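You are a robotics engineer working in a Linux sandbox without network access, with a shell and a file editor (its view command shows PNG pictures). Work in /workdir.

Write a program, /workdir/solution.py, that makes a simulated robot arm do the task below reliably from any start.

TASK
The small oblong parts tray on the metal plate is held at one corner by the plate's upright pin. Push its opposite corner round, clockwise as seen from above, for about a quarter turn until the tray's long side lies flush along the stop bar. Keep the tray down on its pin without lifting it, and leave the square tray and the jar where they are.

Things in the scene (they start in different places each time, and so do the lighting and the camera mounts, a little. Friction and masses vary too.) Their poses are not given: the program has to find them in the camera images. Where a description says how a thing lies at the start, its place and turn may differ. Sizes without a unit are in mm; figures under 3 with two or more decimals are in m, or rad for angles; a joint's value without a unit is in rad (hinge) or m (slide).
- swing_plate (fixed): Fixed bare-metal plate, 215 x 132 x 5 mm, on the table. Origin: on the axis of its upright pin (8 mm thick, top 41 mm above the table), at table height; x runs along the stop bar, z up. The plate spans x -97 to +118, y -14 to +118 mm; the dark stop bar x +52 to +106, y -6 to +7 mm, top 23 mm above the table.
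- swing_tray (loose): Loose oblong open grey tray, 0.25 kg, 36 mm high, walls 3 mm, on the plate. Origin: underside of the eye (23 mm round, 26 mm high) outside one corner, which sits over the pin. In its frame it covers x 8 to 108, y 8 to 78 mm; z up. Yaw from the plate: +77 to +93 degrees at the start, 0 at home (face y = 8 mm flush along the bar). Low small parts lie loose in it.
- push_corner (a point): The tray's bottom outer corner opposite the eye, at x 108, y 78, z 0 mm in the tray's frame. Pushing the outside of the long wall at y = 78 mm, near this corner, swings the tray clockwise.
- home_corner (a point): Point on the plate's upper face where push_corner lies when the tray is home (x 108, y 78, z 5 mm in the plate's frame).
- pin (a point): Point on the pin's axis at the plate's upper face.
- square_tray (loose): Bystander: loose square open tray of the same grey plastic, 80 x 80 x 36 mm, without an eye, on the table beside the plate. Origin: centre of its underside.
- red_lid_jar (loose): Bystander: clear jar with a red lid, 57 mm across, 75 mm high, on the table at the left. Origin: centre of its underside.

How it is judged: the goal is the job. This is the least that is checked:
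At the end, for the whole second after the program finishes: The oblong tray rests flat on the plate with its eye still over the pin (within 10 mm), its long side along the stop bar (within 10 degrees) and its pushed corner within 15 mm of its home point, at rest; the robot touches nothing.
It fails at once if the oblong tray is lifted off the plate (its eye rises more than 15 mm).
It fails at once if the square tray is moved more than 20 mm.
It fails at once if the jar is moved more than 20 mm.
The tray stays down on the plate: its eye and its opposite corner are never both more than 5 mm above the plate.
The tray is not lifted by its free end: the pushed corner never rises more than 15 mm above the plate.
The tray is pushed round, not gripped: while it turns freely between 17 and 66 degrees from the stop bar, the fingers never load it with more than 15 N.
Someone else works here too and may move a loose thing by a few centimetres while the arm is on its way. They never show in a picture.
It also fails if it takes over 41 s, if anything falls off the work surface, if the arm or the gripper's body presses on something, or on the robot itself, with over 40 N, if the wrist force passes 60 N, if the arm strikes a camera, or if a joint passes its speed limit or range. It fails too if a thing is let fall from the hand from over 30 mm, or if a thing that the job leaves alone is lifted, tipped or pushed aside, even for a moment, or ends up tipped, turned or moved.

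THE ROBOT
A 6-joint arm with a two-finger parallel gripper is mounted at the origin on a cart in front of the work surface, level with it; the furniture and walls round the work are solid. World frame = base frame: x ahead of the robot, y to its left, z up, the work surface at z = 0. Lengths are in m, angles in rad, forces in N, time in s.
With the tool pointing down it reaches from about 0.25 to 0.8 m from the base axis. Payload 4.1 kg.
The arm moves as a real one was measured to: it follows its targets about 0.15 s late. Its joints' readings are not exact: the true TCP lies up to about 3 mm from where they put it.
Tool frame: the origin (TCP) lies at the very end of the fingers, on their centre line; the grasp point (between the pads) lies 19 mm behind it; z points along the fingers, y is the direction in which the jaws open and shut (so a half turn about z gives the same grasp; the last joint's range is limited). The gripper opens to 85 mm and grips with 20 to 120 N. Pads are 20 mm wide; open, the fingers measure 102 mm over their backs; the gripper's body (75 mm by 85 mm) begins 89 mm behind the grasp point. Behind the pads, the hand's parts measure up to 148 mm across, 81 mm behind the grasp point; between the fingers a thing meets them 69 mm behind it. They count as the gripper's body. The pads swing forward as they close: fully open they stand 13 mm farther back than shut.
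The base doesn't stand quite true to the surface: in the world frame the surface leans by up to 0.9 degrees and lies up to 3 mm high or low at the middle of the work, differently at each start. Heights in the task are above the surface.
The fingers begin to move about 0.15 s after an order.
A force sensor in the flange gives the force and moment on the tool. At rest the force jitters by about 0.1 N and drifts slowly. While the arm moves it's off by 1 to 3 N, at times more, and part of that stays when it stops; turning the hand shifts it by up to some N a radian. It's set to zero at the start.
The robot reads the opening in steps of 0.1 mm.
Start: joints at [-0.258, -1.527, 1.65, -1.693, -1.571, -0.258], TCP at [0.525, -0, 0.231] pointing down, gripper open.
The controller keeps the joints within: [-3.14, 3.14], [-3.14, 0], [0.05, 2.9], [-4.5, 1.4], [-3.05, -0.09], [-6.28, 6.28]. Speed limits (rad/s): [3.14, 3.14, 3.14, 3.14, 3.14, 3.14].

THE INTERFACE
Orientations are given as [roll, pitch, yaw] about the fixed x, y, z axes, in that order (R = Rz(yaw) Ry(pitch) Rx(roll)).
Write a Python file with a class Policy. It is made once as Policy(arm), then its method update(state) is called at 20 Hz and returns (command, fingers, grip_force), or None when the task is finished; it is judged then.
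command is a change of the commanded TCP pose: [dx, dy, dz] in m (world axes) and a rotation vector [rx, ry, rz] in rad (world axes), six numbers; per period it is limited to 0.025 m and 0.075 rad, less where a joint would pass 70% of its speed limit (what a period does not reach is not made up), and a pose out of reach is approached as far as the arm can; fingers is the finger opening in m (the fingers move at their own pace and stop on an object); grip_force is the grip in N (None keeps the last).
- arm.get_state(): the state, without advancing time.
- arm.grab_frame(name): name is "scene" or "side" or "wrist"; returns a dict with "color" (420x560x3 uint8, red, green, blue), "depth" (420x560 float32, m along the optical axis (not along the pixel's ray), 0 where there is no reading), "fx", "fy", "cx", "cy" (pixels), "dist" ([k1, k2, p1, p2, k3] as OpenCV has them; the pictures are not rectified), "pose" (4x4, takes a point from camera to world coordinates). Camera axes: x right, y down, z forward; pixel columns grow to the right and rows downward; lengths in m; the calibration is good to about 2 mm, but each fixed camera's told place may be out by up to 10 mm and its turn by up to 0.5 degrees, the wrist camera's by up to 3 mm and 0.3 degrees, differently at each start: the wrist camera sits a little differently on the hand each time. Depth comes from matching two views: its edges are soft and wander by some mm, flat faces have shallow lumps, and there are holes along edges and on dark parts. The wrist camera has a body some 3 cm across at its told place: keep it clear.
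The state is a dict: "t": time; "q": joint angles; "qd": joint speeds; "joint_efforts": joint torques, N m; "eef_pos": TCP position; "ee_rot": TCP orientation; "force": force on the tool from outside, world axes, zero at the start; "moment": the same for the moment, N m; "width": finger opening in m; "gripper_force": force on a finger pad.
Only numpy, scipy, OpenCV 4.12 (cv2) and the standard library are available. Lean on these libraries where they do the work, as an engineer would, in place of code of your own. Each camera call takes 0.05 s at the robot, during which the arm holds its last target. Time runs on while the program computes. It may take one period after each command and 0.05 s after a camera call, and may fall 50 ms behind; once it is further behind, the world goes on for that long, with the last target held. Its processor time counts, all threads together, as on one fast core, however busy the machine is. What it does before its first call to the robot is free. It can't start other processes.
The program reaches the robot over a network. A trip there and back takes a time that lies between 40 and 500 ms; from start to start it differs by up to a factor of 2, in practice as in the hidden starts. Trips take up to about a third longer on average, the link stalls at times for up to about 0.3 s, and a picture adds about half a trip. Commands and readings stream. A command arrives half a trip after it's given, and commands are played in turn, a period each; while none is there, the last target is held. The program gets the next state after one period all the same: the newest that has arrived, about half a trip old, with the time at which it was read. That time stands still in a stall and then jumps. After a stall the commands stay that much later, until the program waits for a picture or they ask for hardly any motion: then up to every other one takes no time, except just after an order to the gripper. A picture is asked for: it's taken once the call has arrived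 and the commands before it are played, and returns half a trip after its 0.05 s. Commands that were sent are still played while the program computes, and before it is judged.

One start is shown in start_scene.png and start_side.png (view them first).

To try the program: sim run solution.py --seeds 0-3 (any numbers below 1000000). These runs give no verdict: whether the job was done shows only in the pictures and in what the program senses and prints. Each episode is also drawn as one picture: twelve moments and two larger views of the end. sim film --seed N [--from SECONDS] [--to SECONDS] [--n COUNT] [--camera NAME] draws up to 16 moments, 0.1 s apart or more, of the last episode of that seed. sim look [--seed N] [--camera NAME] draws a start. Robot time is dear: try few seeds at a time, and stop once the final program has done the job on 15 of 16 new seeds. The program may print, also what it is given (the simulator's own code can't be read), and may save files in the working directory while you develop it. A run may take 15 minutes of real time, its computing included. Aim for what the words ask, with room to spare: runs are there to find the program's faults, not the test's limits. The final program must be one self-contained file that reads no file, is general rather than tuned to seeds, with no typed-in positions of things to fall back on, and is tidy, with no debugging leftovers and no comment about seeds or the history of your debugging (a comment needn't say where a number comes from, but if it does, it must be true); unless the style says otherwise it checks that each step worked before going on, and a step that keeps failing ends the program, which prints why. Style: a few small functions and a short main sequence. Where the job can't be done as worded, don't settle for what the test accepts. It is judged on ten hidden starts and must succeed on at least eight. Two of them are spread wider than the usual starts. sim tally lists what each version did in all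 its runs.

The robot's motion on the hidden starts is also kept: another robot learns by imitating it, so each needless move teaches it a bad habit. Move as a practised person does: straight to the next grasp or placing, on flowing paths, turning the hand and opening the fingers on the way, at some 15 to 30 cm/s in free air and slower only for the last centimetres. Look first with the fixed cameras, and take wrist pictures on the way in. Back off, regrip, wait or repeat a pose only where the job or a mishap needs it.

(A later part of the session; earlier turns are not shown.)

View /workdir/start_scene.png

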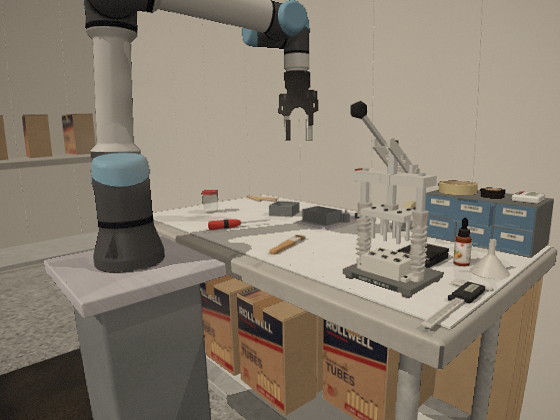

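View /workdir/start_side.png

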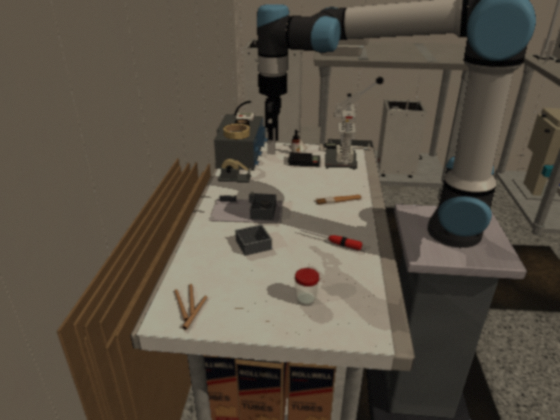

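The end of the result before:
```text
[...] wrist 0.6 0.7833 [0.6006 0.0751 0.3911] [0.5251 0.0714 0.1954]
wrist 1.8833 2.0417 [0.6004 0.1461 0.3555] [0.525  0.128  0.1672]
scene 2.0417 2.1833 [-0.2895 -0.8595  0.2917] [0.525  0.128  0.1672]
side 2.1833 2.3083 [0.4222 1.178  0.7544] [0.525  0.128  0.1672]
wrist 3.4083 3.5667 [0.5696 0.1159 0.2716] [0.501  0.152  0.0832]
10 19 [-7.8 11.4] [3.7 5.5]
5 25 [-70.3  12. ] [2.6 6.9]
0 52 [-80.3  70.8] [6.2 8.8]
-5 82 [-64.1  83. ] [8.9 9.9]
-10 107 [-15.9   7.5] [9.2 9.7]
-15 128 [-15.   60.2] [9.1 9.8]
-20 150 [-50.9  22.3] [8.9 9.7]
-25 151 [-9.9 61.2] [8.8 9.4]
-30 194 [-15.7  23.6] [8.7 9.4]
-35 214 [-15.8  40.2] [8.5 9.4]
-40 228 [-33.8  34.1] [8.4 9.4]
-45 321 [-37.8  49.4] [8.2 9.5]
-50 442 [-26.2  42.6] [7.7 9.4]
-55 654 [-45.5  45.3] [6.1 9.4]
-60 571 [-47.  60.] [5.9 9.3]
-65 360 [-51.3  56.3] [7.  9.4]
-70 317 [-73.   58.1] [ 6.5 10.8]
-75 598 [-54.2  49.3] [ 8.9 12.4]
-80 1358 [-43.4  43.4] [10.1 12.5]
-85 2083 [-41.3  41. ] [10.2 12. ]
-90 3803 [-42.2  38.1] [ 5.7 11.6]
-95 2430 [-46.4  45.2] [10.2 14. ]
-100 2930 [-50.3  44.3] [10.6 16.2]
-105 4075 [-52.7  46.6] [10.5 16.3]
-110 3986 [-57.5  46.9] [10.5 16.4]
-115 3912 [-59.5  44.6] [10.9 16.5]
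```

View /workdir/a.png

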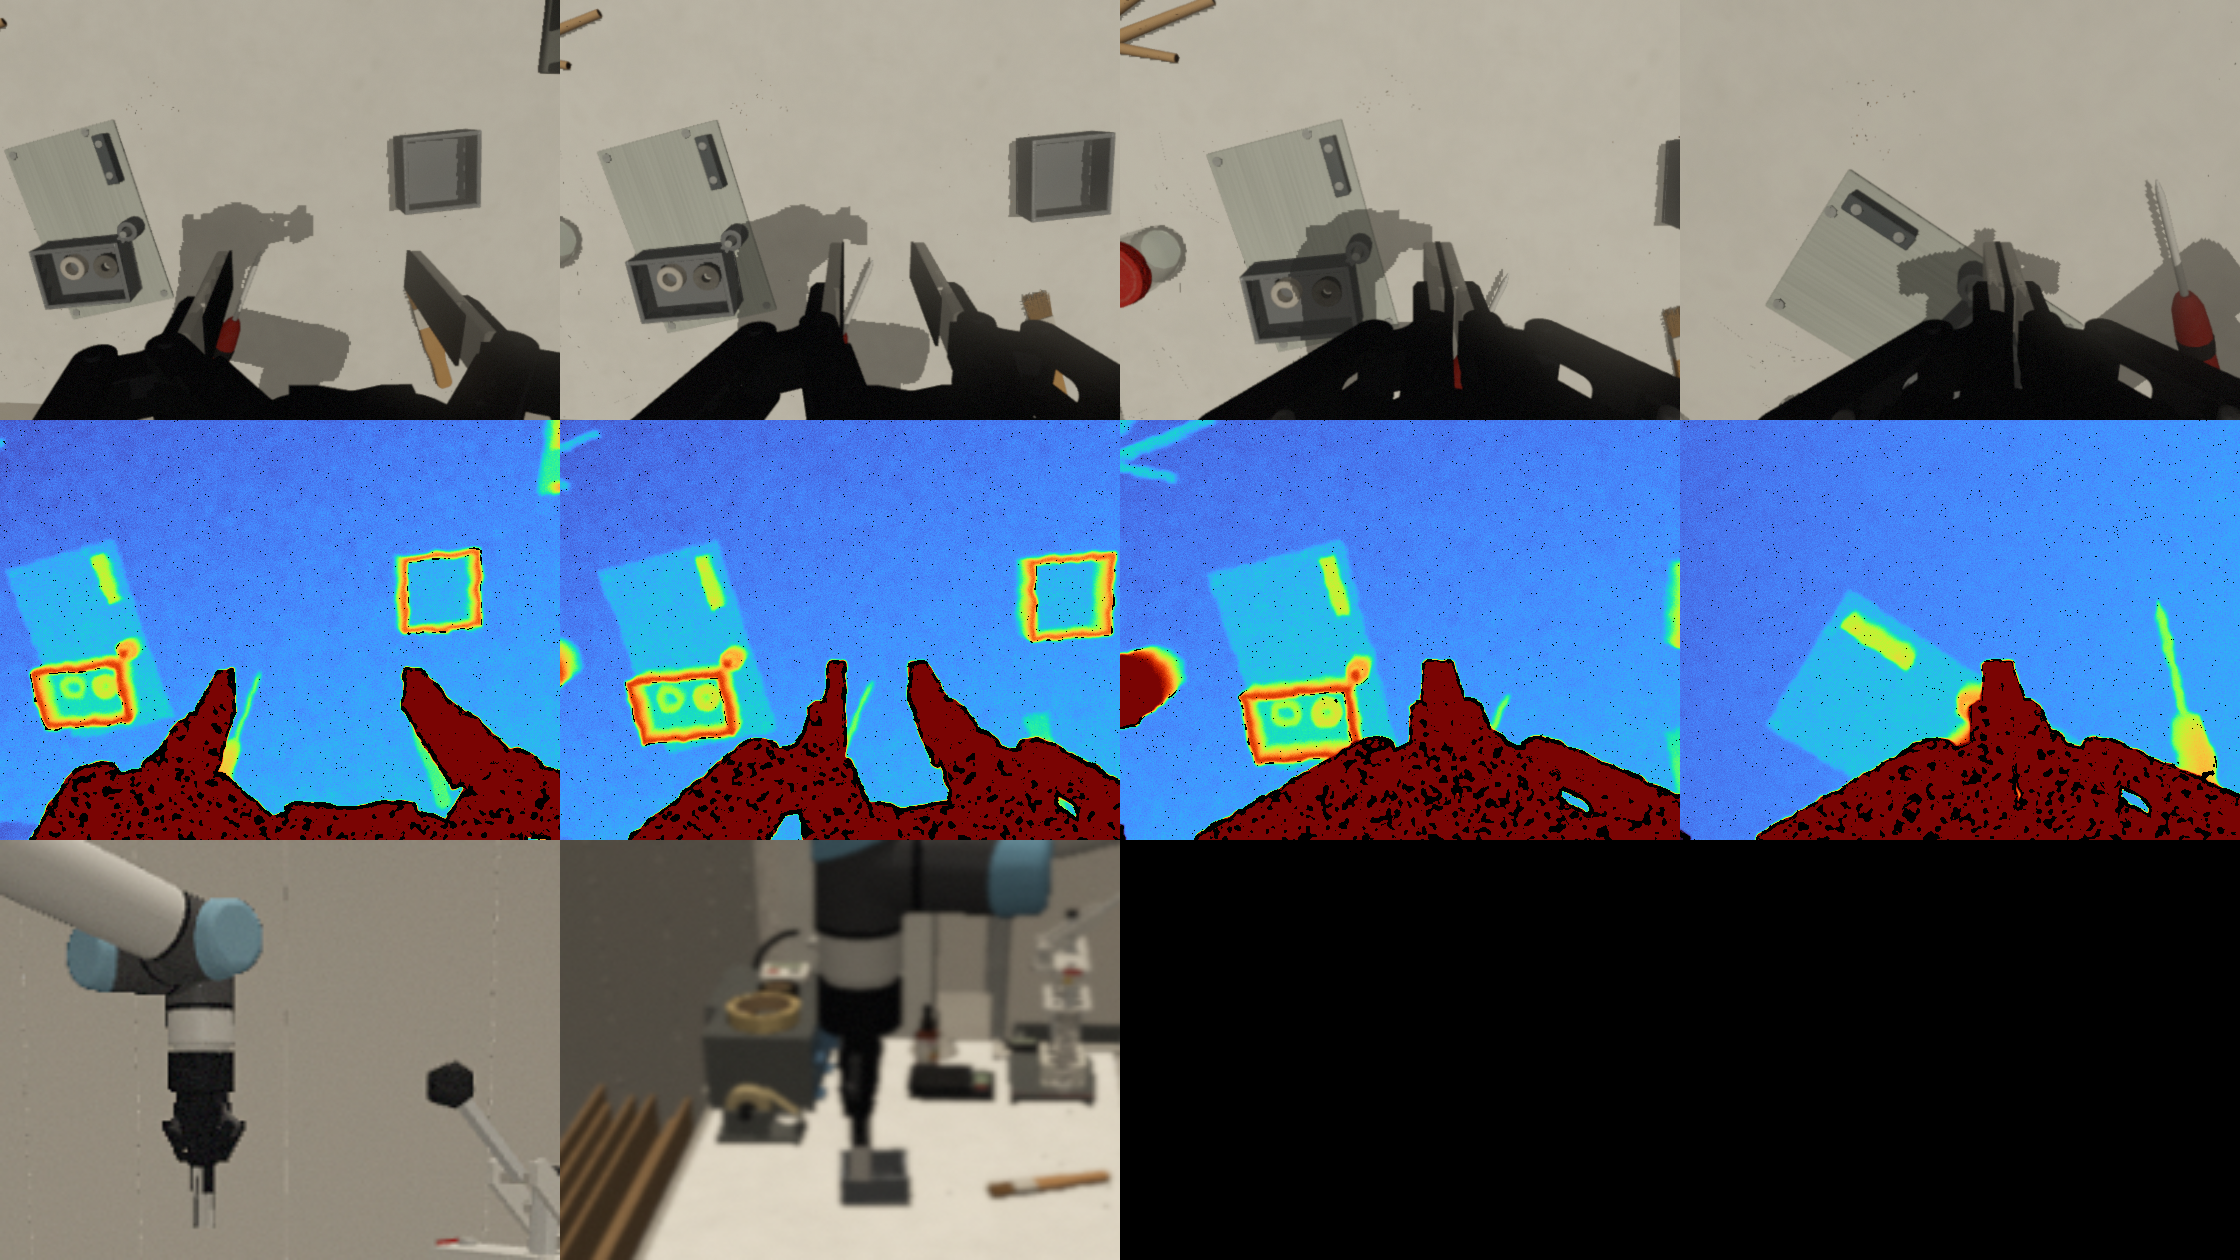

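```bash
cd /workdir; cat > vision.py <<'E'
import cv2
import numpy as np
from scipy.optimize import least_squares
from scipy.special import expit

# Outlines as (x min, x max, y min, y max) in the owner's frame; heights above the table.
PLATE, PLATE_TOP = (-0.097, 0.118, -0.014, 0.118), 0.005
BAR, BAR_TOP = (0.052, 0.106, -0.006, 0.007), 0.023
TRAY, TRAY_TOP = (0.008, 0.108, 0.008, 0.078), 0.041
WALL, EYE_RADIUS, EYE_TOP = 0.003, 0.0115, 0.031
START_SWING = np.radians(85)

WORK_AREA = (0.25, 0.85, -0.45, 0.50)
CELL = 0.005


def turn(xy, angle):
    c, s = np.cos(angle), np.sin(angle)
    return np.asarray(xy) @ np.array([[c, s], [-s, c]])


def local(points, pose):
    """Points' xy in the frame of a planar pose (x, y, yaw)."""
    return turn(points[..., :2] - pose[:2], -pose[2])


def outside(xy, box):
    """How far points lie outside a box; negative within it."""
    x, y = xy[..., 0], xy[..., 1]
    return np.maximum(np.maximum(box[0] - x, x - box[1]), np.maximum(box[2] - y, y - box[3]))


def off_tray(xy):
    return np.minimum(outside(xy, TRAY), np.linalg.norm(xy, axis=-1) - EYE_RADIUS)


def plate_height(xy, softness=0.001):
    return (PLATE_TOP * expit(-outside(xy, PLATE) / softness)
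            + (BAR_TOP - PLATE_TOP) * expit(-outside(xy, BAR) / softness))


def cloud(frame, stride=2):
    """World points of a depth picture that lie low over the work area."""
    rows, cols = np.nonzero(frame["depth"][::stride, ::stride])
    rows, cols = rows * stride, cols * stride
    matrix = np.array([[frame["fx"], 0, frame["cx"]], [0, frame["fy"], frame["cy"]], [0, 0, 1]])
    pixels = np.c_[cols, rows].astype(np.float32)[:, None]
    rays = cv2.undistortPoints(pixels, matrix, np.asarray(frame["dist"], float))[:, 0]
    points = np.c_[rays, np.ones(len(rays))] * frame["depth"][rows, cols, None]
    points = points @ frame["pose"][:3, :3].T + frame["pose"][:3, 3]
    return points[(outside(points, WORK_AREA) < 0) & (np.abs(points[:, 2] - 0.04) < 0.07)]


def fit_table(points):
    """The table's plane, as (a, b, c) of z = a x + b y + c."""
    points = points[::10]
    design = np.c_[points[:, :2], np.ones(len(points))]
    plane = np.array([0, 0, np.median(points[:, 2])])
    for band in (0.01, 0.006, 0.004, 0.003, 0.002, 0.002):
        near = np.abs(points[:, 2] - design @ plane) < band
        plane = np.linalg.lstsq(design[near], points[near, 2], rcond=None)[0]
    return plane


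def levelled(points, table):
    return np.c_[points[:, :2], points[:, 2] - points[:, :2] @ table[:2] - table[2]]


def height_map(clouds):
    edges = [np.arange(WORK_AREA[i], WORK_AREA[i + 1], CELL) for i in (0, 2)]
    heights, seen = 0.0, False
    for points in clouds:
        count = np.histogram2d(*points[:, :2].T, edges)[0]
        total = np.histogram2d(*points[:, :2].T, edges, weights=points[:, 2])[0]
        heights = np.where(count > 0, total / np.maximum(count, 1), heights)
        seen = seen | (count > 0)
    weight = cv2.GaussianBlur(seen.astype(float), (0, 0), 1.0)
    return (cv2.GaussianBlur(heights, (0, 0), 1.0) / np.maximum(weight, 0.02)).astype(np.float32)


def make_templates():
    grid = np.stack(np.meshgrid(*[np.arange(-28, 29) * CELL] * 2, indexing="ij"), axis=-1)
    templates = {}
    for yaw in np.radians(np.arange(-180, 180, 7.5)):
        on_tray = turn(grid, -yaw - START_SWING)
        heights = plate_height(turn(grid, -yaw))
        heights[outside(on_tray, TRAY) < 0] = 0.014
        heights[np.abs(outside(on_tray, TRAY) + WALL / 2) < 0.005] = 0.034
        heights[np.linalg.norm(grid, axis=-1) < EYE_RADIUS] = EYE_TOP
        mask = outside(turn(grid, -yaw), PLATE) < 0.015
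        templates[yaw] = cv2.GaussianBlur(heights, (0, 0), 1.0).astype(np.float32), mask.astype(np.float32)
    return templates


def search(heights, templates):
    found = []
    for yaw, (template, mask) in templates.items():
        misfit, _, (col, row), _ = cv2.minMaxLoc(cv2.matchTemplate(heights, template, cv2.TM_SQDIFF, mask=mask))
        middle = len(template) / 2
        found.append((np.sqrt(misfit / mask.sum()), WORK_AREA[0] + (row + middle) * CELL, WORK_AREA[2] + (col + middle) * CELL, yaw))
    return np.array(sorted(found))


def fit_tray(points, pin):
    rim = points[(np.abs(points[:, 2] - TRAY_TOP) < 0.008) & (np.linalg.norm(points[:, :2] - pin, axis=1) < 0.15)]
    rim = rim[np.linalg.norm(rim[:, :2] - pin, axis=1) > 0.016]

    def misfit(pose, pts=rim):
        return outside(local(pts, pose), TRAY) + WALL / 2

    pose = min((np.r_[pin, yaw] for yaw in np.radians(np.arange(-180, 180, 4))),
               key=lambda p: np.minimum(np.abs(misfit(p)), 0.015).sum())
    for scale in (0.008, 0.002):
        pose = least_squares(misfit, pose, loss="cauchy", f_scale=scale, x_scale=(1, 1, 10), xtol=1e-4).x
    m = misfit(pose)
    return pose, len(rim), np.mean(np.abs(m) < 0.004), np.median(np.abs(m))


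def fit_plate(points, tray, yaw):
    points = points[(np.linalg.norm(points[:, :2] - tray[:2], axis=1) < 0.18) & (off_tray(local(points, tray)) > 0.008)]
    def misfit(p, pts):
        return pts[:, 2] - p[3] - plate_height(local(pts, p))
    pose = min((np.r_[tray[:2], a, 0] for a in yaw + np.radians(np.arange(-20, 21, 2))),
               key=lambda p: np.minimum(np.abs(misfit(p, points[::8])), 0.015).sum())
    xy = local(points, pose)
    edge = points[(np.abs(outside(xy, PLATE)) < 0.008) | (outside(xy, BAR) < 0.008)]
    r = least_squares(lambda p: np.r_[misfit(p, edge), p[:2] - tray[:2]], pose, loss="soft_l1", f_scale=0.001, x_scale=(1, 1, 10, 1), xtol=1e-4)
    return r.x, len(edge), np.median(np.abs(r.fun))
E
cat > v4.py <<'E'
import pickle,time,glob
from vision import *
np.set_printoptions(precision=4,suppress=True,linewidth=160)
def draw(f,table,tray,plate,S=3):
    im=cv2.resize(f['color'][...,::-1],None,fx=S,fy=S,interpolation=cv2.INTER_CUBIC)
    im=cv2.convertScaleAbs(im,alpha=1.4)
    T=np.linalg.inv(f['pose']);K=np.array([[f['fx'],0,f['cx']],[0,f['fy'],f['cy']],[0,0,1]])
    allp=[]
    for b,h,p,c in((TRAY,TRAY_TOP,tray,(0,0,255)),(PLATE,PLATE_TOP,plate,(0,160,0)),(BAR,BAR_TOP,plate,(0,255,255)),((-.004,.004,-.004,.004),.041,plate,(0,255,255))):
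        xy=turn([[b[0],b[2]],[b[1],b[2]],[b[1],b[3]],[b[0],b[3]]],p[2])+p[:2]
        P=np.c_[xy,xy@table[:2]+table[2]+h]@T[:3,:3].T+T[:3,3]
        uv=(cv2.projectPoints(P,np.zeros(3),np.zeros(3),K,f['dist'])[0][:,0]+.5)*S-.5
        cv2.polylines(im,[np.round(uv*8).astype(np.int32)],True,c,1,cv2.LINE_AA,3);allp.append(uv)
    return im,np.vstack(allp).mean(0)
if __name__=='__main__':
  T=make_templates();ims=[]
  for i in range(8):
    d=pickle.load(open(f'data/g{i}.pkl','rb'))
    t0=time.process_time()
    s=cloud(d['side'],1);s=levelled(s,fit_table(s));w=cloud(d['wrist']);tb=fit_table(w);w=levelled(w,tb)
    t1=time.process_time()
    r=search(height_map([s,w]),T);t2=time.process_time()
    tr=fit_tray(w,r[0,1:3]);t3=time.process_time();pl=fit_plate(w,tr[0],r[0,3]);t4=time.process_time()
    rs=search(height_map([s]),T)
    alt=lambda r:[x for x in r if abs(x[3]-r[0,3])>.6][0]
    print(i,'both',r[0],alt(r),'\n  side',rs[0],alt(rs),'\n  ',tr,pl,np.degrees(tr[0][2]-pl[0][2]),np.diff([t0,t1,t2,t3,t4]))
    im,c=draw(d['wrist'],tb,tr[0],pl[0]);ims.append(cv2.getRectSubPix(im,(540,740),(float(c[0])-60,float(c[1]))))
  cv2.imwrite('a.png',np.vstack([np.hstack(ims[:4]),np.hstack(ims[4:])]))
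E
OMP_NUM_THREADS=1 python v4.py
```

View /workdir/a.png

```text
0 both [ 0.0031  0.5225 -0.1775 -0.1309] [ 0.0059  0.4625 -0.0525  3.0107] 
  side [ 0.0051  0.5225 -0.1775 -0.1309] [ 0.0065  0.5225  0.1925 -3.0107] 
   (array([ 0.5299, -0.1712,  1.4421]), 372, np.float64(0.9435483870967742), np.float64(0.001115582739234421)) (array([ 0.5295, -0.1717, -0.134 ,  0.0004]), 2086, np.float64(0.0008422854470716254)) 90.30100930483015 [0.0389 0.0799 0.0067 0.0067]
1 both [0.0031 0.4725 0.1975 0.2618] [0.0062 0.3925 0.3125 3.0107] 
  side [ 0.0058  0.4975 -0.1175 -3.1416] [ 0.0059  0.5075 -0.1175  3.0107] 
   (array([0.4741, 0.1902, 1.6828]), 381, np.float64(0.8871391076115486), np.float64(0.0011085622586315754)) (array([0.4727, 0.1913, 0.2383, 0.0003]), 1867, np.float64(0.0008052483120539341)) 82.76722923972518 [0.0358 0.0786 0.0058 0.0071]
2 both [ 0.0026  0.5775 -0.1075 -0.1309] [0.0058 0.5225 0.0175 3.0107] 
  side [ 0.0057  0.5975 -0.1075 -0.1309] [0.0065 0.5825 0.1625 3.0107] 
   (array([ 0.5801, -0.1055,  1.3575]), 296, np.float64(0.9864864864864865), np.float64(0.0011805376234664128)) (array([ 0.5805, -0.1062, -0.1063,  0.0001]), 2259, np.float64(0.0007351234724081699)) 83.86854990548058 [0.0361 0.0773 0.005  0.008 ]
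3 both [0.0029 0.5225 0.0725 0.1309] [ 0.0063  0.4325  0.1875 -3.0107] 
  side [ 0.0057  0.5075 -0.1575  3.0107] [ 0.0059  0.5025 -0.1625 -3.1416] 
   (array([0.5225, 0.0709, 1.5554]), 318, np.float64(0.949685534591195), np.float64(0.0011159887330478681)) (array([0.5231, 0.0724, 0.0948, 0.0002]), 2052, np.float64(0.0007718208540821426)) 83.6857218346719 [0.0301 0.0777 0.0055 0.008 ]
4 both [0.0026 0.5375 0.1475 0.    ] [ 0.0054  0.4625  0.2675 -3.1416] 
  side [0.0053 0.5375 0.1325 0.    ] [0.007  0.4775 0.2525 3.0107] 
   (array([0.5378, 0.1425, 1.452 ]), 369, np.float64(0.940379403794038), np.float64(0.0012702432701677826)) (array([ 0.536 ,  0.1431, -0.0315,  0.0002]), 2165, np.float64(0.0007466932682935919)) 85.0012984597955 [0.0366 0.0762 0.0056 0.008 ]
5 both [ 0.0032  0.5625 -0.1825  0.    ] [ 0.0058  0.5025 -0.0575  3.0107] 
  side [0.0055 0.5375 0.1725 3.0107] [ 0.0056  0.5275  0.1725 -3.1416] 
   (array([ 0.5593, -0.1793,  1.3565]), 347, np.float64(0.962536023054755), np.float64(0.0013602062052457827)) (array([ 0.5592, -0.1804,  0.0072,  0.0001]), 2247, np.float64(0.0007491686948843616)) 77.30845252234273 [0.0287 0.0766 0.0055 0.0075]
6 both [ 0.0025  0.5525 -0.1225 -0.1309] [0.0055 0.4975 0.0025 3.0107] 
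  side [ 0.0067  0.5625 -0.1375 -0.1309] [ 0.007   0.5925 -0.0075 -0.7854] 
   (array([ 0.5571, -0.1202,  1.349 ]), 319, np.float64(0.9749216300940439), np.float64(0.001242687863525729)) (array([ 0.5572, -0.1216, -0.1003, -0.    ]), 2351, np.float64(0.0007336488060317352)) 83.04182677798941 [0.0282 0.0775 0.0054 0.0078]
7 both [ 0.0032  0.4325  0.1975 -0.1309] [0.0066 0.3925 0.3325 2.7489] 
  side [ 0.0056  0.6525 -0.2125  0.2618] [ 0.0063  0.5425 -0.1275 -2.618 ] 
   (array([0.4372, 0.1905, 1.3712]), 361, np.float64(0.850415512465374), np.float64(0.0013714957117966007)) (array([ 0.4346,  0.1928, -0.0557,  0.0001]), 1784, np.float64(0.0008219109208797246)) 81.7569032251717 [0.0309 0.0777 0.0059 0.0077]
```

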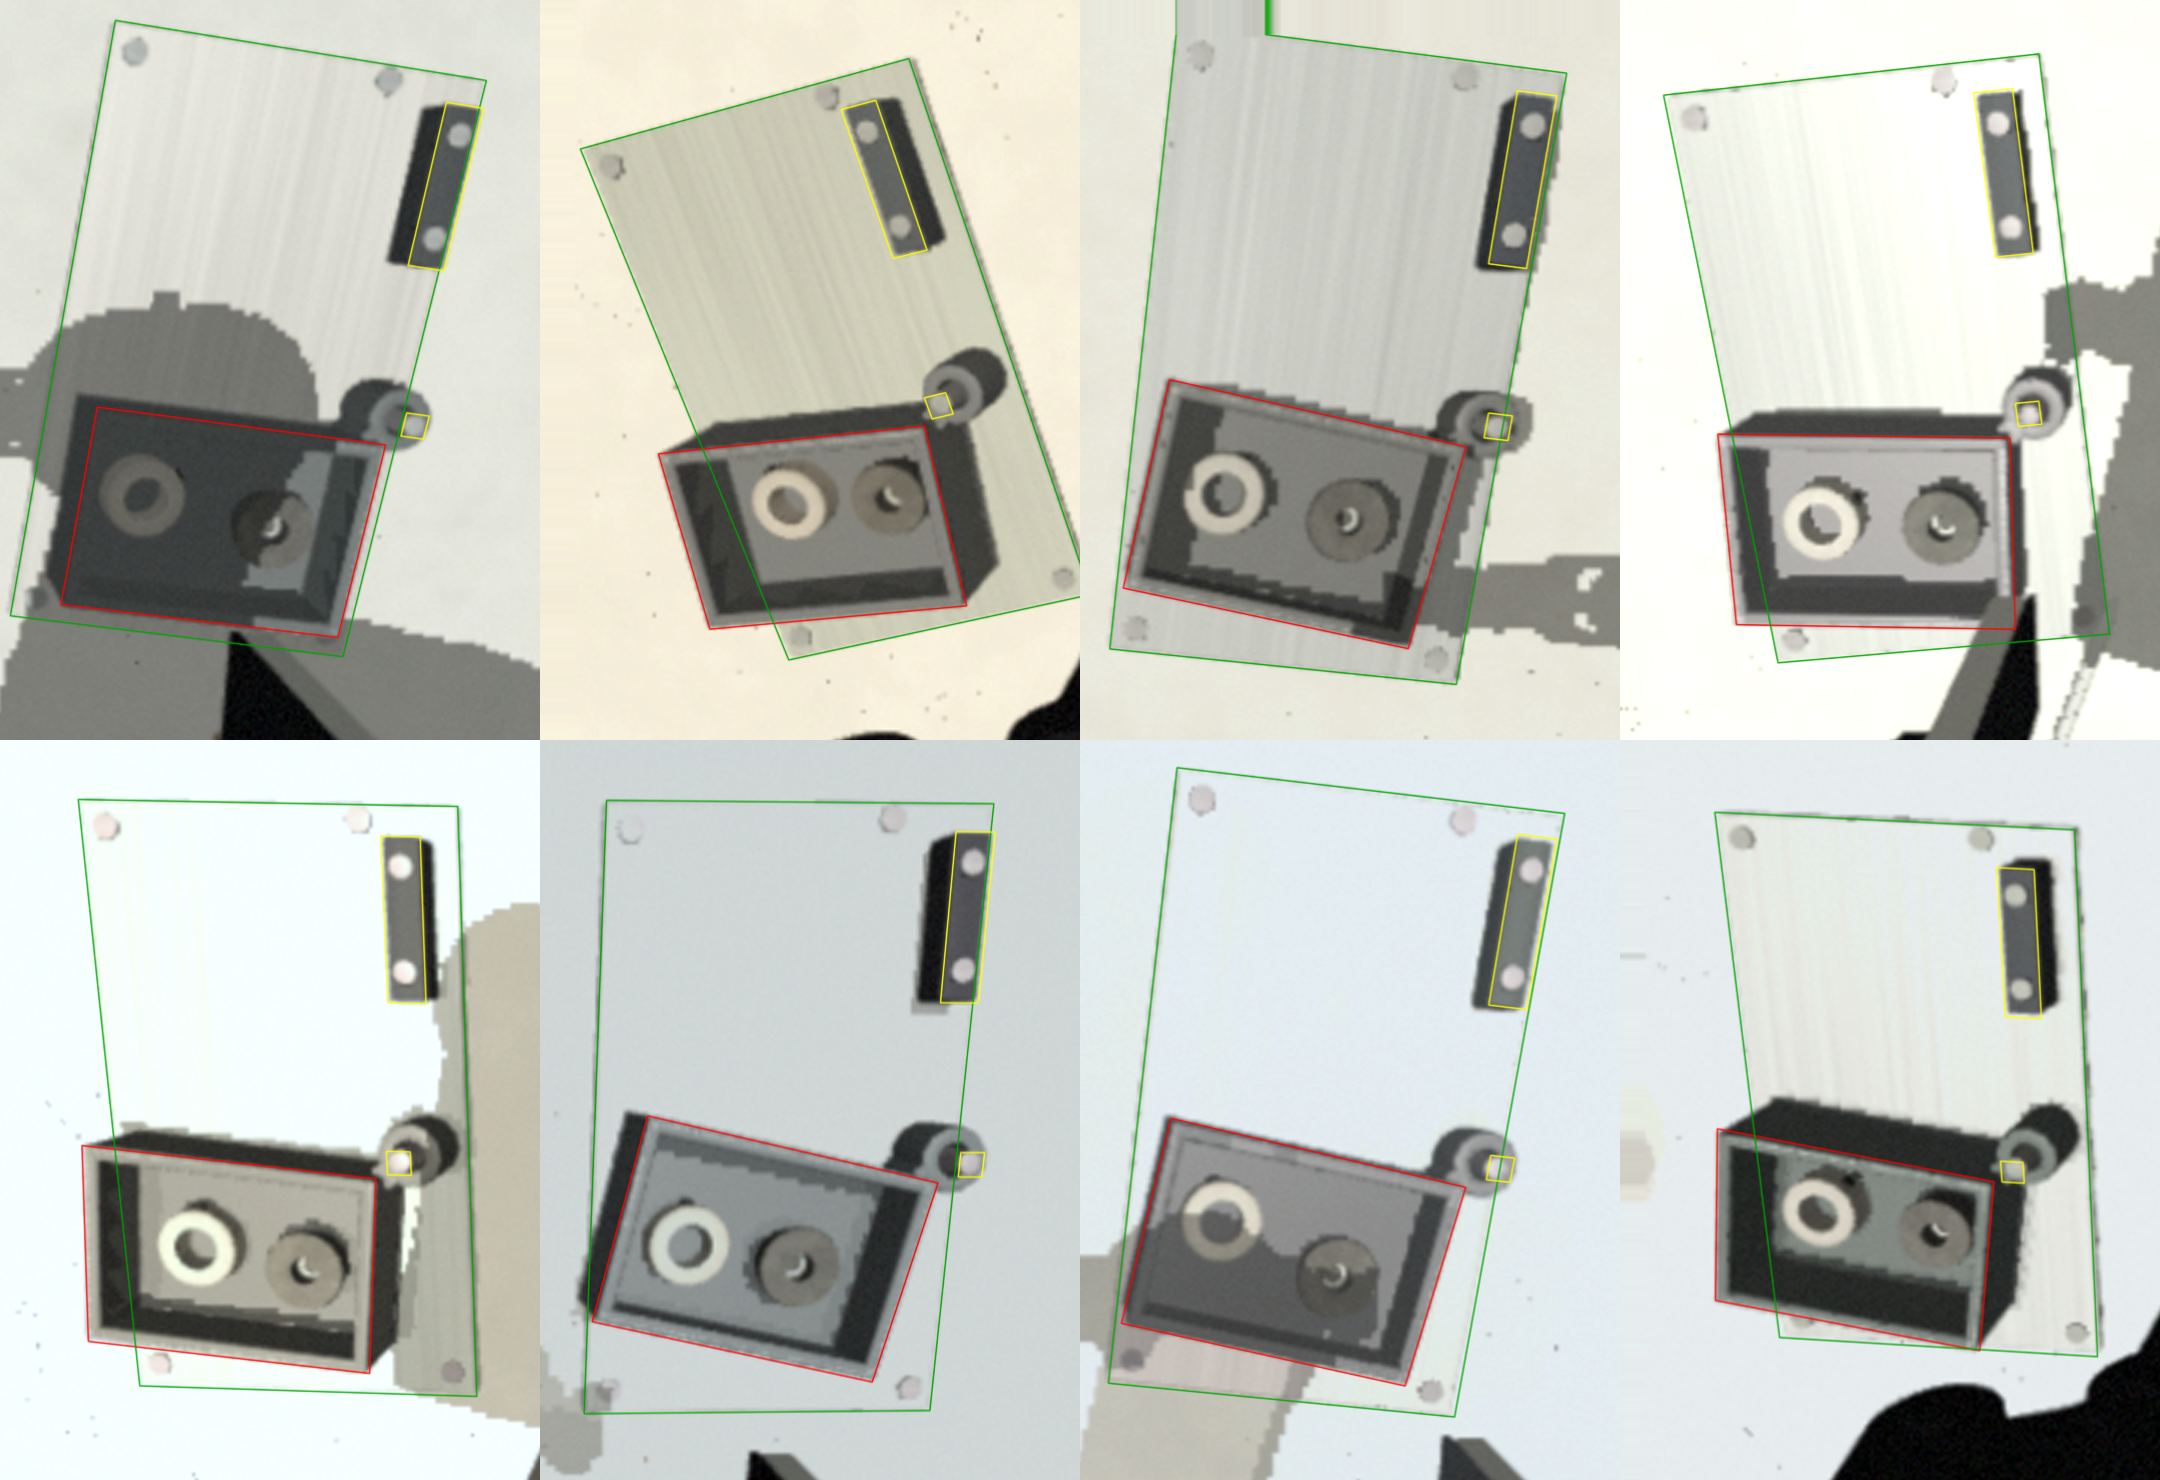

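```bash
cd /workdir; cat > solution.py <<'E'
"""Swing the oblong tray clockwise about its pin until it lies flush along the stop bar.

The shut fingers come down behind the tray's long wall, turn with the tray round the pin and
seat it on the bar by feel. Planar poses are (x, y, yaw); hand poses are (x, y, z, yaw), with
the tool pointing down. Steps that take time are generators of commands.
"""
from collections import deque

import cv2
import numpy as np
from scipy.optimize import least_squares
from scipy.spatial import cKDTree
from scipy.special import expit

# Outlines are (x min, x max, y min, y max) in the owner's frame; heights are above the table.
PLATE, PLATE_TOP = (-0.097, 0.118, -0.014, 0.118), 0.005
BAR, BAR_TOP = (0.052, 0.106, -0.006, 0.007), 0.023
TRAY, TRAY_TOP = (0.008, 0.108, 0.008, 0.078), 0.041
WALL, EYE_RADIUS, EYE_TOP = 0.003, 0.0115, 0.031
USUAL_SWING = np.radians(85)
WORK_AREA, CELL = (0.20, 0.90, -0.45, 0.55), 0.005

FINGER = (-0.016, 0.016, -0.010, 0.010)  # the shut fingers' outline, x along the pushed wall
PUSH_SPOTS = (0.086, 0.079, 0.072, 0.065)  # where on the wall to push, best first
SLIDE = 0.005  # outward slide along the wall per radian, so that friction cannot jam the tray
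PUSH_HEIGHT, CLEAR_HEIGHT, LOOK_HEIGHT = 0.018, 0.060, 0.095
LANDING_GAP, SEAT_RANGE = 0.012, 0.005

PERIOD = 0.05
AIR_SPEED, NEAR_SPEED, PUSH_SPEED, TURN_RATE = 0.25, 0.15, 0.12, 1.2
SEAT_STEP, SEAT_LEAD = 0.0005, 0.002
SEAT_FORCE, BLOCKED_FORCE = 4.0, 14.0
HOME_ANGLE, HOME_OFFSET = np.radians(3), 0.007
SMOOTHING = np.hanning(8)[1:-1] / np.hanning(8).sum()


class Failed(Exception):
    """The job cannot go on; the message says why."""


# ---------------------------------------------------------------- geometry

def turn(xy, angle):
    c, s = np.cos(angle), np.sin(angle)
    return np.asarray(xy) @ np.array([[c, s], [-s, c]])


def wrap(angle):
    return (angle + np.pi) % (2 * np.pi) - np.pi


def local(points, pose):
    """The points' xy in the frame of a planar pose."""
    return turn(points[..., :2] - pose[:2], -pose[2])


def outside(xy, box):
    """How far points lie outside an outline; negative within it."""
    x, y = xy[..., 0], xy[..., 1]
    return np.maximum(np.maximum(box[0] - x, x - box[1]), np.maximum(box[2] - y, y - box[3]))


def off_tray(xy):
    return np.minimum(outside(xy, TRAY), np.linalg.norm(xy, axis=-1) - EYE_RADIUS)


def off_rim(xy):
    return outside(xy, TRAY) + WALL / 2


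def plate_height(xy, softness=0.001):
    return (PLATE_TOP * expit(-outside(xy, PLATE) / softness)
            + (BAR_TOP - PLATE_TOP) * expit(-outside(xy, BAR) / softness))


# ---------------------------------------------------------------- seeing

def cloud(frame, stride=2):
    """The world points of a depth picture that lie low over the work area."""
    rows, cols = (stride * i for i in np.nonzero(frame["depth"][::stride, ::stride]))
    matrix = np.array([[frame["fx"], 0, frame["cx"]], [0, frame["fy"], frame["cy"]], [0, 0, 1]])
    pixels = np.c_[cols, rows].astype(np.float32)[:, None]
    rays = cv2.undistortPoints(pixels, matrix, np.asarray(frame["dist"], float))[:, 0]
    points = np.c_[rays, np.ones(len(rays))] * frame["depth"][rows, cols, None]
    points = points @ frame["pose"][:3, :3].T + frame["pose"][:3, 3]
    return points[(outside(points, WORK_AREA) < 0) & (np.abs(points[:, 2] - 0.03) < 0.06)]


def fit_table(points):
    """The table's plane, as (a, b, c) of z = a x + b y + c."""
    points = points[::10]
    design = np.c_[points[:, :2], np.ones(len(points))]
    plane = np.array([0, 0, np.median(points[:, 2])])
    for band in (0.010, 0.006, 0.004, 0.003, 0.002, 0.002):
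        near = np.abs(points[:, 2] - design @ plane) < band
        plane = np.linalg.lstsq(design[near], points[near, 2], rcond=None)[0]
    return plane


def levelled(points, table):
    return np.c_[points[:, :2], points[:, 2] - points[:, :2] @ table[:2] - table[2]]


def height_map(clouds):
    """A soft top view of the work area, in which later clouds overrule earlier ones."""
    edges = [np.arange(WORK_AREA[i], WORK_AREA[i + 1], CELL) for i in (0, 2)]
    heights, seen = 0.0, False
    for points in clouds:
        count = np.histogram2d(*points[:, :2].T, edges)[0]
        total = np.histogram2d(*points[:, :2].T, edges, weights=points[:, 2])[0]
        heights = np.where(count > 0, total / np.maximum(count, 1), heights)
        seen = seen | (count > 0)
    weight = cv2.GaussianBlur(seen.astype(float), (0, 0), 1.0)
    return (cv2.GaussianBlur(heights, (0, 0), 1.0) / np.maximum(weight, 0.02)).astype(np.float32)


def make_templates():
    """(yaw, top view, mask) of the plate with its tray, centred on the pin, for all yaws."""
    grid = np.stack(np.meshgrid(*[np.arange(-28, 29) * CELL] * 2, indexing="ij"), axis=-1)
    templates = []
    for yaw in np.radians(np.arange(-180, 180, 7.5)):
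        on_plate, on_tray = turn(grid, -yaw), turn(grid, -yaw - USUAL_SWING)
        heights = plate_height(on_plate)
        heights[outside(on_tray, TRAY) < 0] = 0.014
        heights[np.abs(off_rim(on_tray)) < CELL] = 0.034
        heights[np.linalg.norm(grid, axis=-1) < EYE_RADIUS] = EYE_TOP
        view = cv2.GaussianBlur(heights, (0, 0), 1.0).astype(np.float32)
        templates.append((yaw, view, (outside(on_plate, PLATE) < 0.015).astype(np.float32)))
    return templates


def guess_plate(heights, templates):
    """The rough plate pose whose template matches the top view best."""
    matches = []
    for yaw, view, mask in templates:
        misfit, _, (col, row), _ = cv2.minMaxLoc(cv2.matchTemplate(heights, view, cv2.TM_SQDIFF, mask=mask))
        pin = np.array(WORK_AREA[::2]) + (np.array([row, col]) + len(view) / 2) * CELL
        matches.append((misfit / mask.sum(), *pin, yaw))
    return np.array(min(matches)[1:])


def fit_tray(points, pin):
    """The tray's pose from its rim, at any swing about the pin; None if it is not seen well."""
    reach = np.linalg.norm(points[:, :2] - pin, axis=1)
    rim = points[(np.abs(points[:, 2] - TRAY_TOP) < 0.008) & (reach > 0.016) & (reach < 0.15)]
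    if len(rim) < 50:
        return None

    def misfit(pose):
        return off_rim(local(rim, pose))

    pose = min((np.r_[pin, yaw] for yaw in np.radians(np.arange(-180, 180, 4))),
               key=lambda p: np.minimum(np.abs(misfit(p)), 0.015).sum())
    for scale in (0.008, 0.002):
        pose = least_squares(misfit, pose, loss="cauchy", f_scale=scale, x_scale=(1, 1, 10), xtol=1e-4).x
    xy = local(rim[np.abs(misfit(pose)) < 0.004], pose) - np.reshape(TRAY, (2, 2)).mean(axis=1)
    sectors = np.histogram(np.arctan2(xy[:, 1], xy[:, 0]), 36, (-np.pi, np.pi))[0]
    return pose if np.mean(sectors > 0) > 0.7 else None


def fit_plate(points, tray, yaw):
    """The plate's pose from its edges and its bar, starting from the tray's eye and a rough yaw."""
    points = points[(np.linalg.norm(points[:, :2] - tray[:2], axis=1) < 0.18)
                    & (off_tray(local(points, tray)) > 0.008)]

    def misfit(pose, chosen):
        return chosen[:, 2] - pose[3] - plate_height(local(chosen, pose))

    pose = min((np.r_[tray[:2], yaw + change, 0] for change in np.radians(np.arange(-20, 21, 2))),
               key=lambda p: np.minimum(np.abs(misfit(p, points[::8])), 0.015).sum())
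    xy = local(points, pose)
    edges = points[(np.abs(outside(xy, PLATE)) < 0.008) | (outside(xy, BAR) < 0.008)]
    return least_squares(lambda p: np.r_[misfit(p, edges), p[:2] - tray[:2]], pose,
                         loss="soft_l1", f_scale=0.001, x_scale=(1, 1, 10, 1), xtol=1e-4).x[:3]


class Scene:
    """What is known of the table, the plate, the tray and the things round them."""

    def __init__(self, arm):
        self.arm = arm
        self.templates = make_templates()
        self.table = self.plate = self.tray = self.obstacles = None

    def survey(self):
        """Find the plate and tray with the side camera and the wrist camera's wide view."""
        side, wrist = cloud(self.arm.grab_frame("side"), 1), cloud(self.arm.grab_frame("wrist"))
        self.table = fit_table(wrist)
        side, wrist = levelled(side, fit_table(side)), levelled(wrist, self.table)
        self.plate = guess_plate(height_map([side, wrist]), self.templates)
        self.tray = self.plate + (0, 0, USUAL_SWING)
        self.obstacles = np.empty((0, 3))
        self.measure(wrist)

    def look(self):
        return self.measure(levelled(cloud(self.arm.grab_frame("wrist")), self.table))

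    def measure(self, points):
        tray = fit_tray(points, self.plate[:2])
        if tray is None:
            return False
        self.plate = fit_plate(points, tray, self.plate[2])
        self.tray = np.r_[tray[:2], self.plate[2] + wrap(tray[2] - self.plate[2])]
        return True

    @property
    def swing(self):
        return self.tray[2] - self.plate[2]

    def is_home(self):
        return abs(self.swing) < HOME_ANGLE and np.linalg.norm(self.tray[:2] - self.plate[:2]) < HOME_OFFSET

    def behind(self, tray, spot, gap=0.0, height=PUSH_HEIGHT):
        """The hand pose that faces a spot on the pushed wall of a tray pose, a gap away from it."""
        xy = tray[:2] + turn((spot, TRAY[3] + FINGER[3] + gap), tray[2])
        return np.r_[xy, np.r_[xy, 1] @ self.table + height, tray[2] - np.pi / 2]

    def arc(self, spot):
        """The hand poses that swing the tray from where it is to just short of the bar."""
        end = min(SEAT_RANGE / spot, self.swing)
        return [self.behind(self.plate + (0, 0, swing), spot + SLIDE * (self.swing - swing))
                for swing in np.linspace(self.swing, end, 20)]


# ---------------------------------------------------------------- moving

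class Hand:
    """Streams smoothed commands, so that one move flows into the next."""

    def __init__(self, state):
        self.state = state
        self.sent = self.pose
        self.targets = deque([self.sent] * len(SMOOTHING), maxlen=len(SMOOTHING))

    @property
    def pose(self):
        return np.r_[self.state["eef_pos"], self.state["ee_rot"][2]]

    def step(self, target):
        self.targets.append(target)
        change = SMOOTHING @ np.array(self.targets) - self.sent
        self.sent = self.sent + change
        return np.r_[change[:3], 0, 0, change[3]]

    def follow(self, poses, speeds, limit=np.inf):
        poses = np.vstack([self.targets[-1], *poses])
        legs = np.diff(poses, axis=0)
        durations = np.maximum(np.linalg.norm(legs[:, :3], axis=1) / speeds, np.abs(legs[:, 3]) / TURN_RATE)
        times = np.r_[0, np.cumsum(durations)]
        rest = self.state["force"]
        for t in np.linspace(0, times[-1], int(times[-1] / PERIOD) + 2)[1:]:
            if np.linalg.norm(self.state["force"] - rest) > limit:
                return False
            yield self.step(np.array([np.interp(t, times, axis) for axis in poses.T]))
        return True

    def settle(self, tolerance):
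        for _ in range(30):
            if np.linalg.norm(self.pose[:3] - self.targets[-1][:3]) < tolerance:
                return
            yield self.step(self.targets[-1])

    def press(self, direction, travel):
        start, rest = self.targets[-1], self.state["force"]
        for _ in range(80):
            target = self.targets[-1]
            if (rest - self.state["force"]) @ direction[:3] > SEAT_FORCE:
                return True
            if (target - start) @ direction > travel:
                break
            if (self.sent - self.pose)[:3] @ direction[:3] < SEAT_LEAD:
                target = target + SEAT_STEP * direction
            yield self.step(target)
        return False


def swoop(start, end):
    """A curve that sets out towards the end pose and arrives from above."""
    bend = end + (0, 0, max(0.5 * (start[2] - end[2]), 0), 0)
    s = np.linspace(0, 1, 12)[1:, None]
    return (1 - s) ** 2 * start + 2 * s * (1 - s) * bend + s ** 2 * end


def job(scene, hand):
    scene.survey()
    spot = PUSH_SPOTS[0]
    yield from hand.follow(swoop(hand.pose, scene.behind(scene.tray, spot, LANDING_GAP, LOOK_HEIGHT - .015)), AIR_SPEED)
    scene.look()
    poses = [scene.behind(scene.tray, spot, LANDING_GAP, h) for h in (CLEAR_HEIGHT, PUSH_HEIGHT)] + scene.arc(spot)
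    yield from hand.follow(poses, PUSH_SPEED, BLOCKED_FORCE)
    yield from hand.settle(0.002)
    direction = np.r_[turn((0, -1), scene.plate[2]), 0, 0]
    print((yield from hand.press(direction, 3 * SEAT_RANGE)))
    here = hand.targets[-1]
    back = here - direction * 0.01
    yield from hand.follow([back, back + (0, 0, 0.07, 0)], np.array([0.06, AIR_SPEED]))
    yield from hand.settle(0.01)
    scene.look()
    print(scene.is_home(), np.degrees(scene.swing))


class Policy:
    def __init__(self, arm):
        self.scene = Scene(arm)
        self.hand = Hand(arm.get_state())
        self.commands = job(self.scene, self.hand)

    def update(self, state):
        self.hand.state = state
        try:
            return next(self.commands), 0.0, 40.0
        except StopIteration:
            return None
        except Failed as reason:
            print("Stopped:", reason)
            return None
E
cat > tail.py <<'E'

import pickle as _pk, time as _tm
_P=Policy
class _Arm:
    def __init__(s,a): s.a=a; s.fr=[]
    def get_state(s): return s.a.get_state()
    def grab_frame(s,n):
        f=s.a.grab_frame(n); s.fr.append([n,s.a.get_state()['t'],f,None]); return f
class Policy(_P):
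    def __init__(s,arm):
        s.A=_Arm(arm); s.log=[]; super().__init__(s.A)
        m=s.scene.measure
        def mm(*p):
            t0=_tm.process_time(); r=m(*p); sc=s.scene
            s.A.fr[-1][3]=(r,sc.table.copy(),sc.tray.copy(),sc.plate.copy())
            print('t %.2f'%s.A.fr[-1][1],r,'plate',np.round(sc.plate,4),'swing %.1f'%np.degrees(sc.swing),'eye',np.round(1e3*local(sc.tray,sc.plate),1),'cpu %.3f'%(_tm.process_time()-t0))
            return r
        s.scene.measure=mm
    def update(s,st):
        r=super().update(st); s.log.append((st,s.hand.sent.copy()))
        if r is None:
            p=s.A.fr[1][3][3]; name='r_%.0f_%.0f'%(p[0]*1e3,p[1]*1e3); print(name)
            _pk.dump((s.log,s.A.fr),open('/workdir/data/%s.pkl'%name,'wb'))
        return r
E
cat > show.py <<'E'
import sys,pickle
from v4 import *
log,fr=pickle.load(open('data/%s.pkl'%sys.argv[1],'rb'))
pl=fr[2][3][3]
prev=None
for st,c in log:
    p=np.r_[st['eef_pos'],st['ee_rot'][2]]
    tr=np.r_[pl[:2],p[3]+np.pi/2]
    v=0 if prev is None else np.linalg.norm(p[:3]-prev[0][:3])/max(st['t']-prev[1],1e-3);prev=p,st['t']
    print('%.2f v%.3f'%(st['t'],v),'cmd',(1e3*local(c,pl)).round(1),'is',(1e3*local(p,pl)).round(1),'z%.1f'%(p[2]*1e3),'sw%.1f'%np.degrees(tr[2]-pl[2]),'F',turn(st['force'][:2],-tr[2]).round(1),st['force'][2].round(1))
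ims=[draw(f[2],*f[3][1:],S=2)[0] for f in fr if f[3]]
ims+=[ims[0]*0]*(len(ims)%2)
cv2.imwrite('a.png',np.vstack([np.hstack(ims[i:i+2]) for i in range(0,len(ims),2)]))
E
cat solution.py tail.py > dev.py; sim run dev.py --seeds 0
```

```text
seed 0: ran (7.41 s, 0.13 s of it while the program computed)
  peaks (forces smoothed over 0.04 s; joint_speed as a share of its limit): {'wrist_N': 9.85, 'joint_speed': 0.34}
  printed:
    t 0.24 True plate [ 0.5299 -0.1718 -0.1351] swing 90.5 eye [-0.   0.9] cpu 0.018
    t 1.32 True plate [ 0.5287 -0.1709 -0.1392] swing 90.8 eye [0.4 0.7] cpu 0.016
    True
    t 6.08 True plate [ 0.5305 -0.1703 -0.1359] swing 0.1 eye [-1.2 -0.3] cpu 0.016
    True 0.10429787937239146
    r_530_-172
seed 0 drawn, picture: /workdir/pics/film_10_0.png
1 run
```

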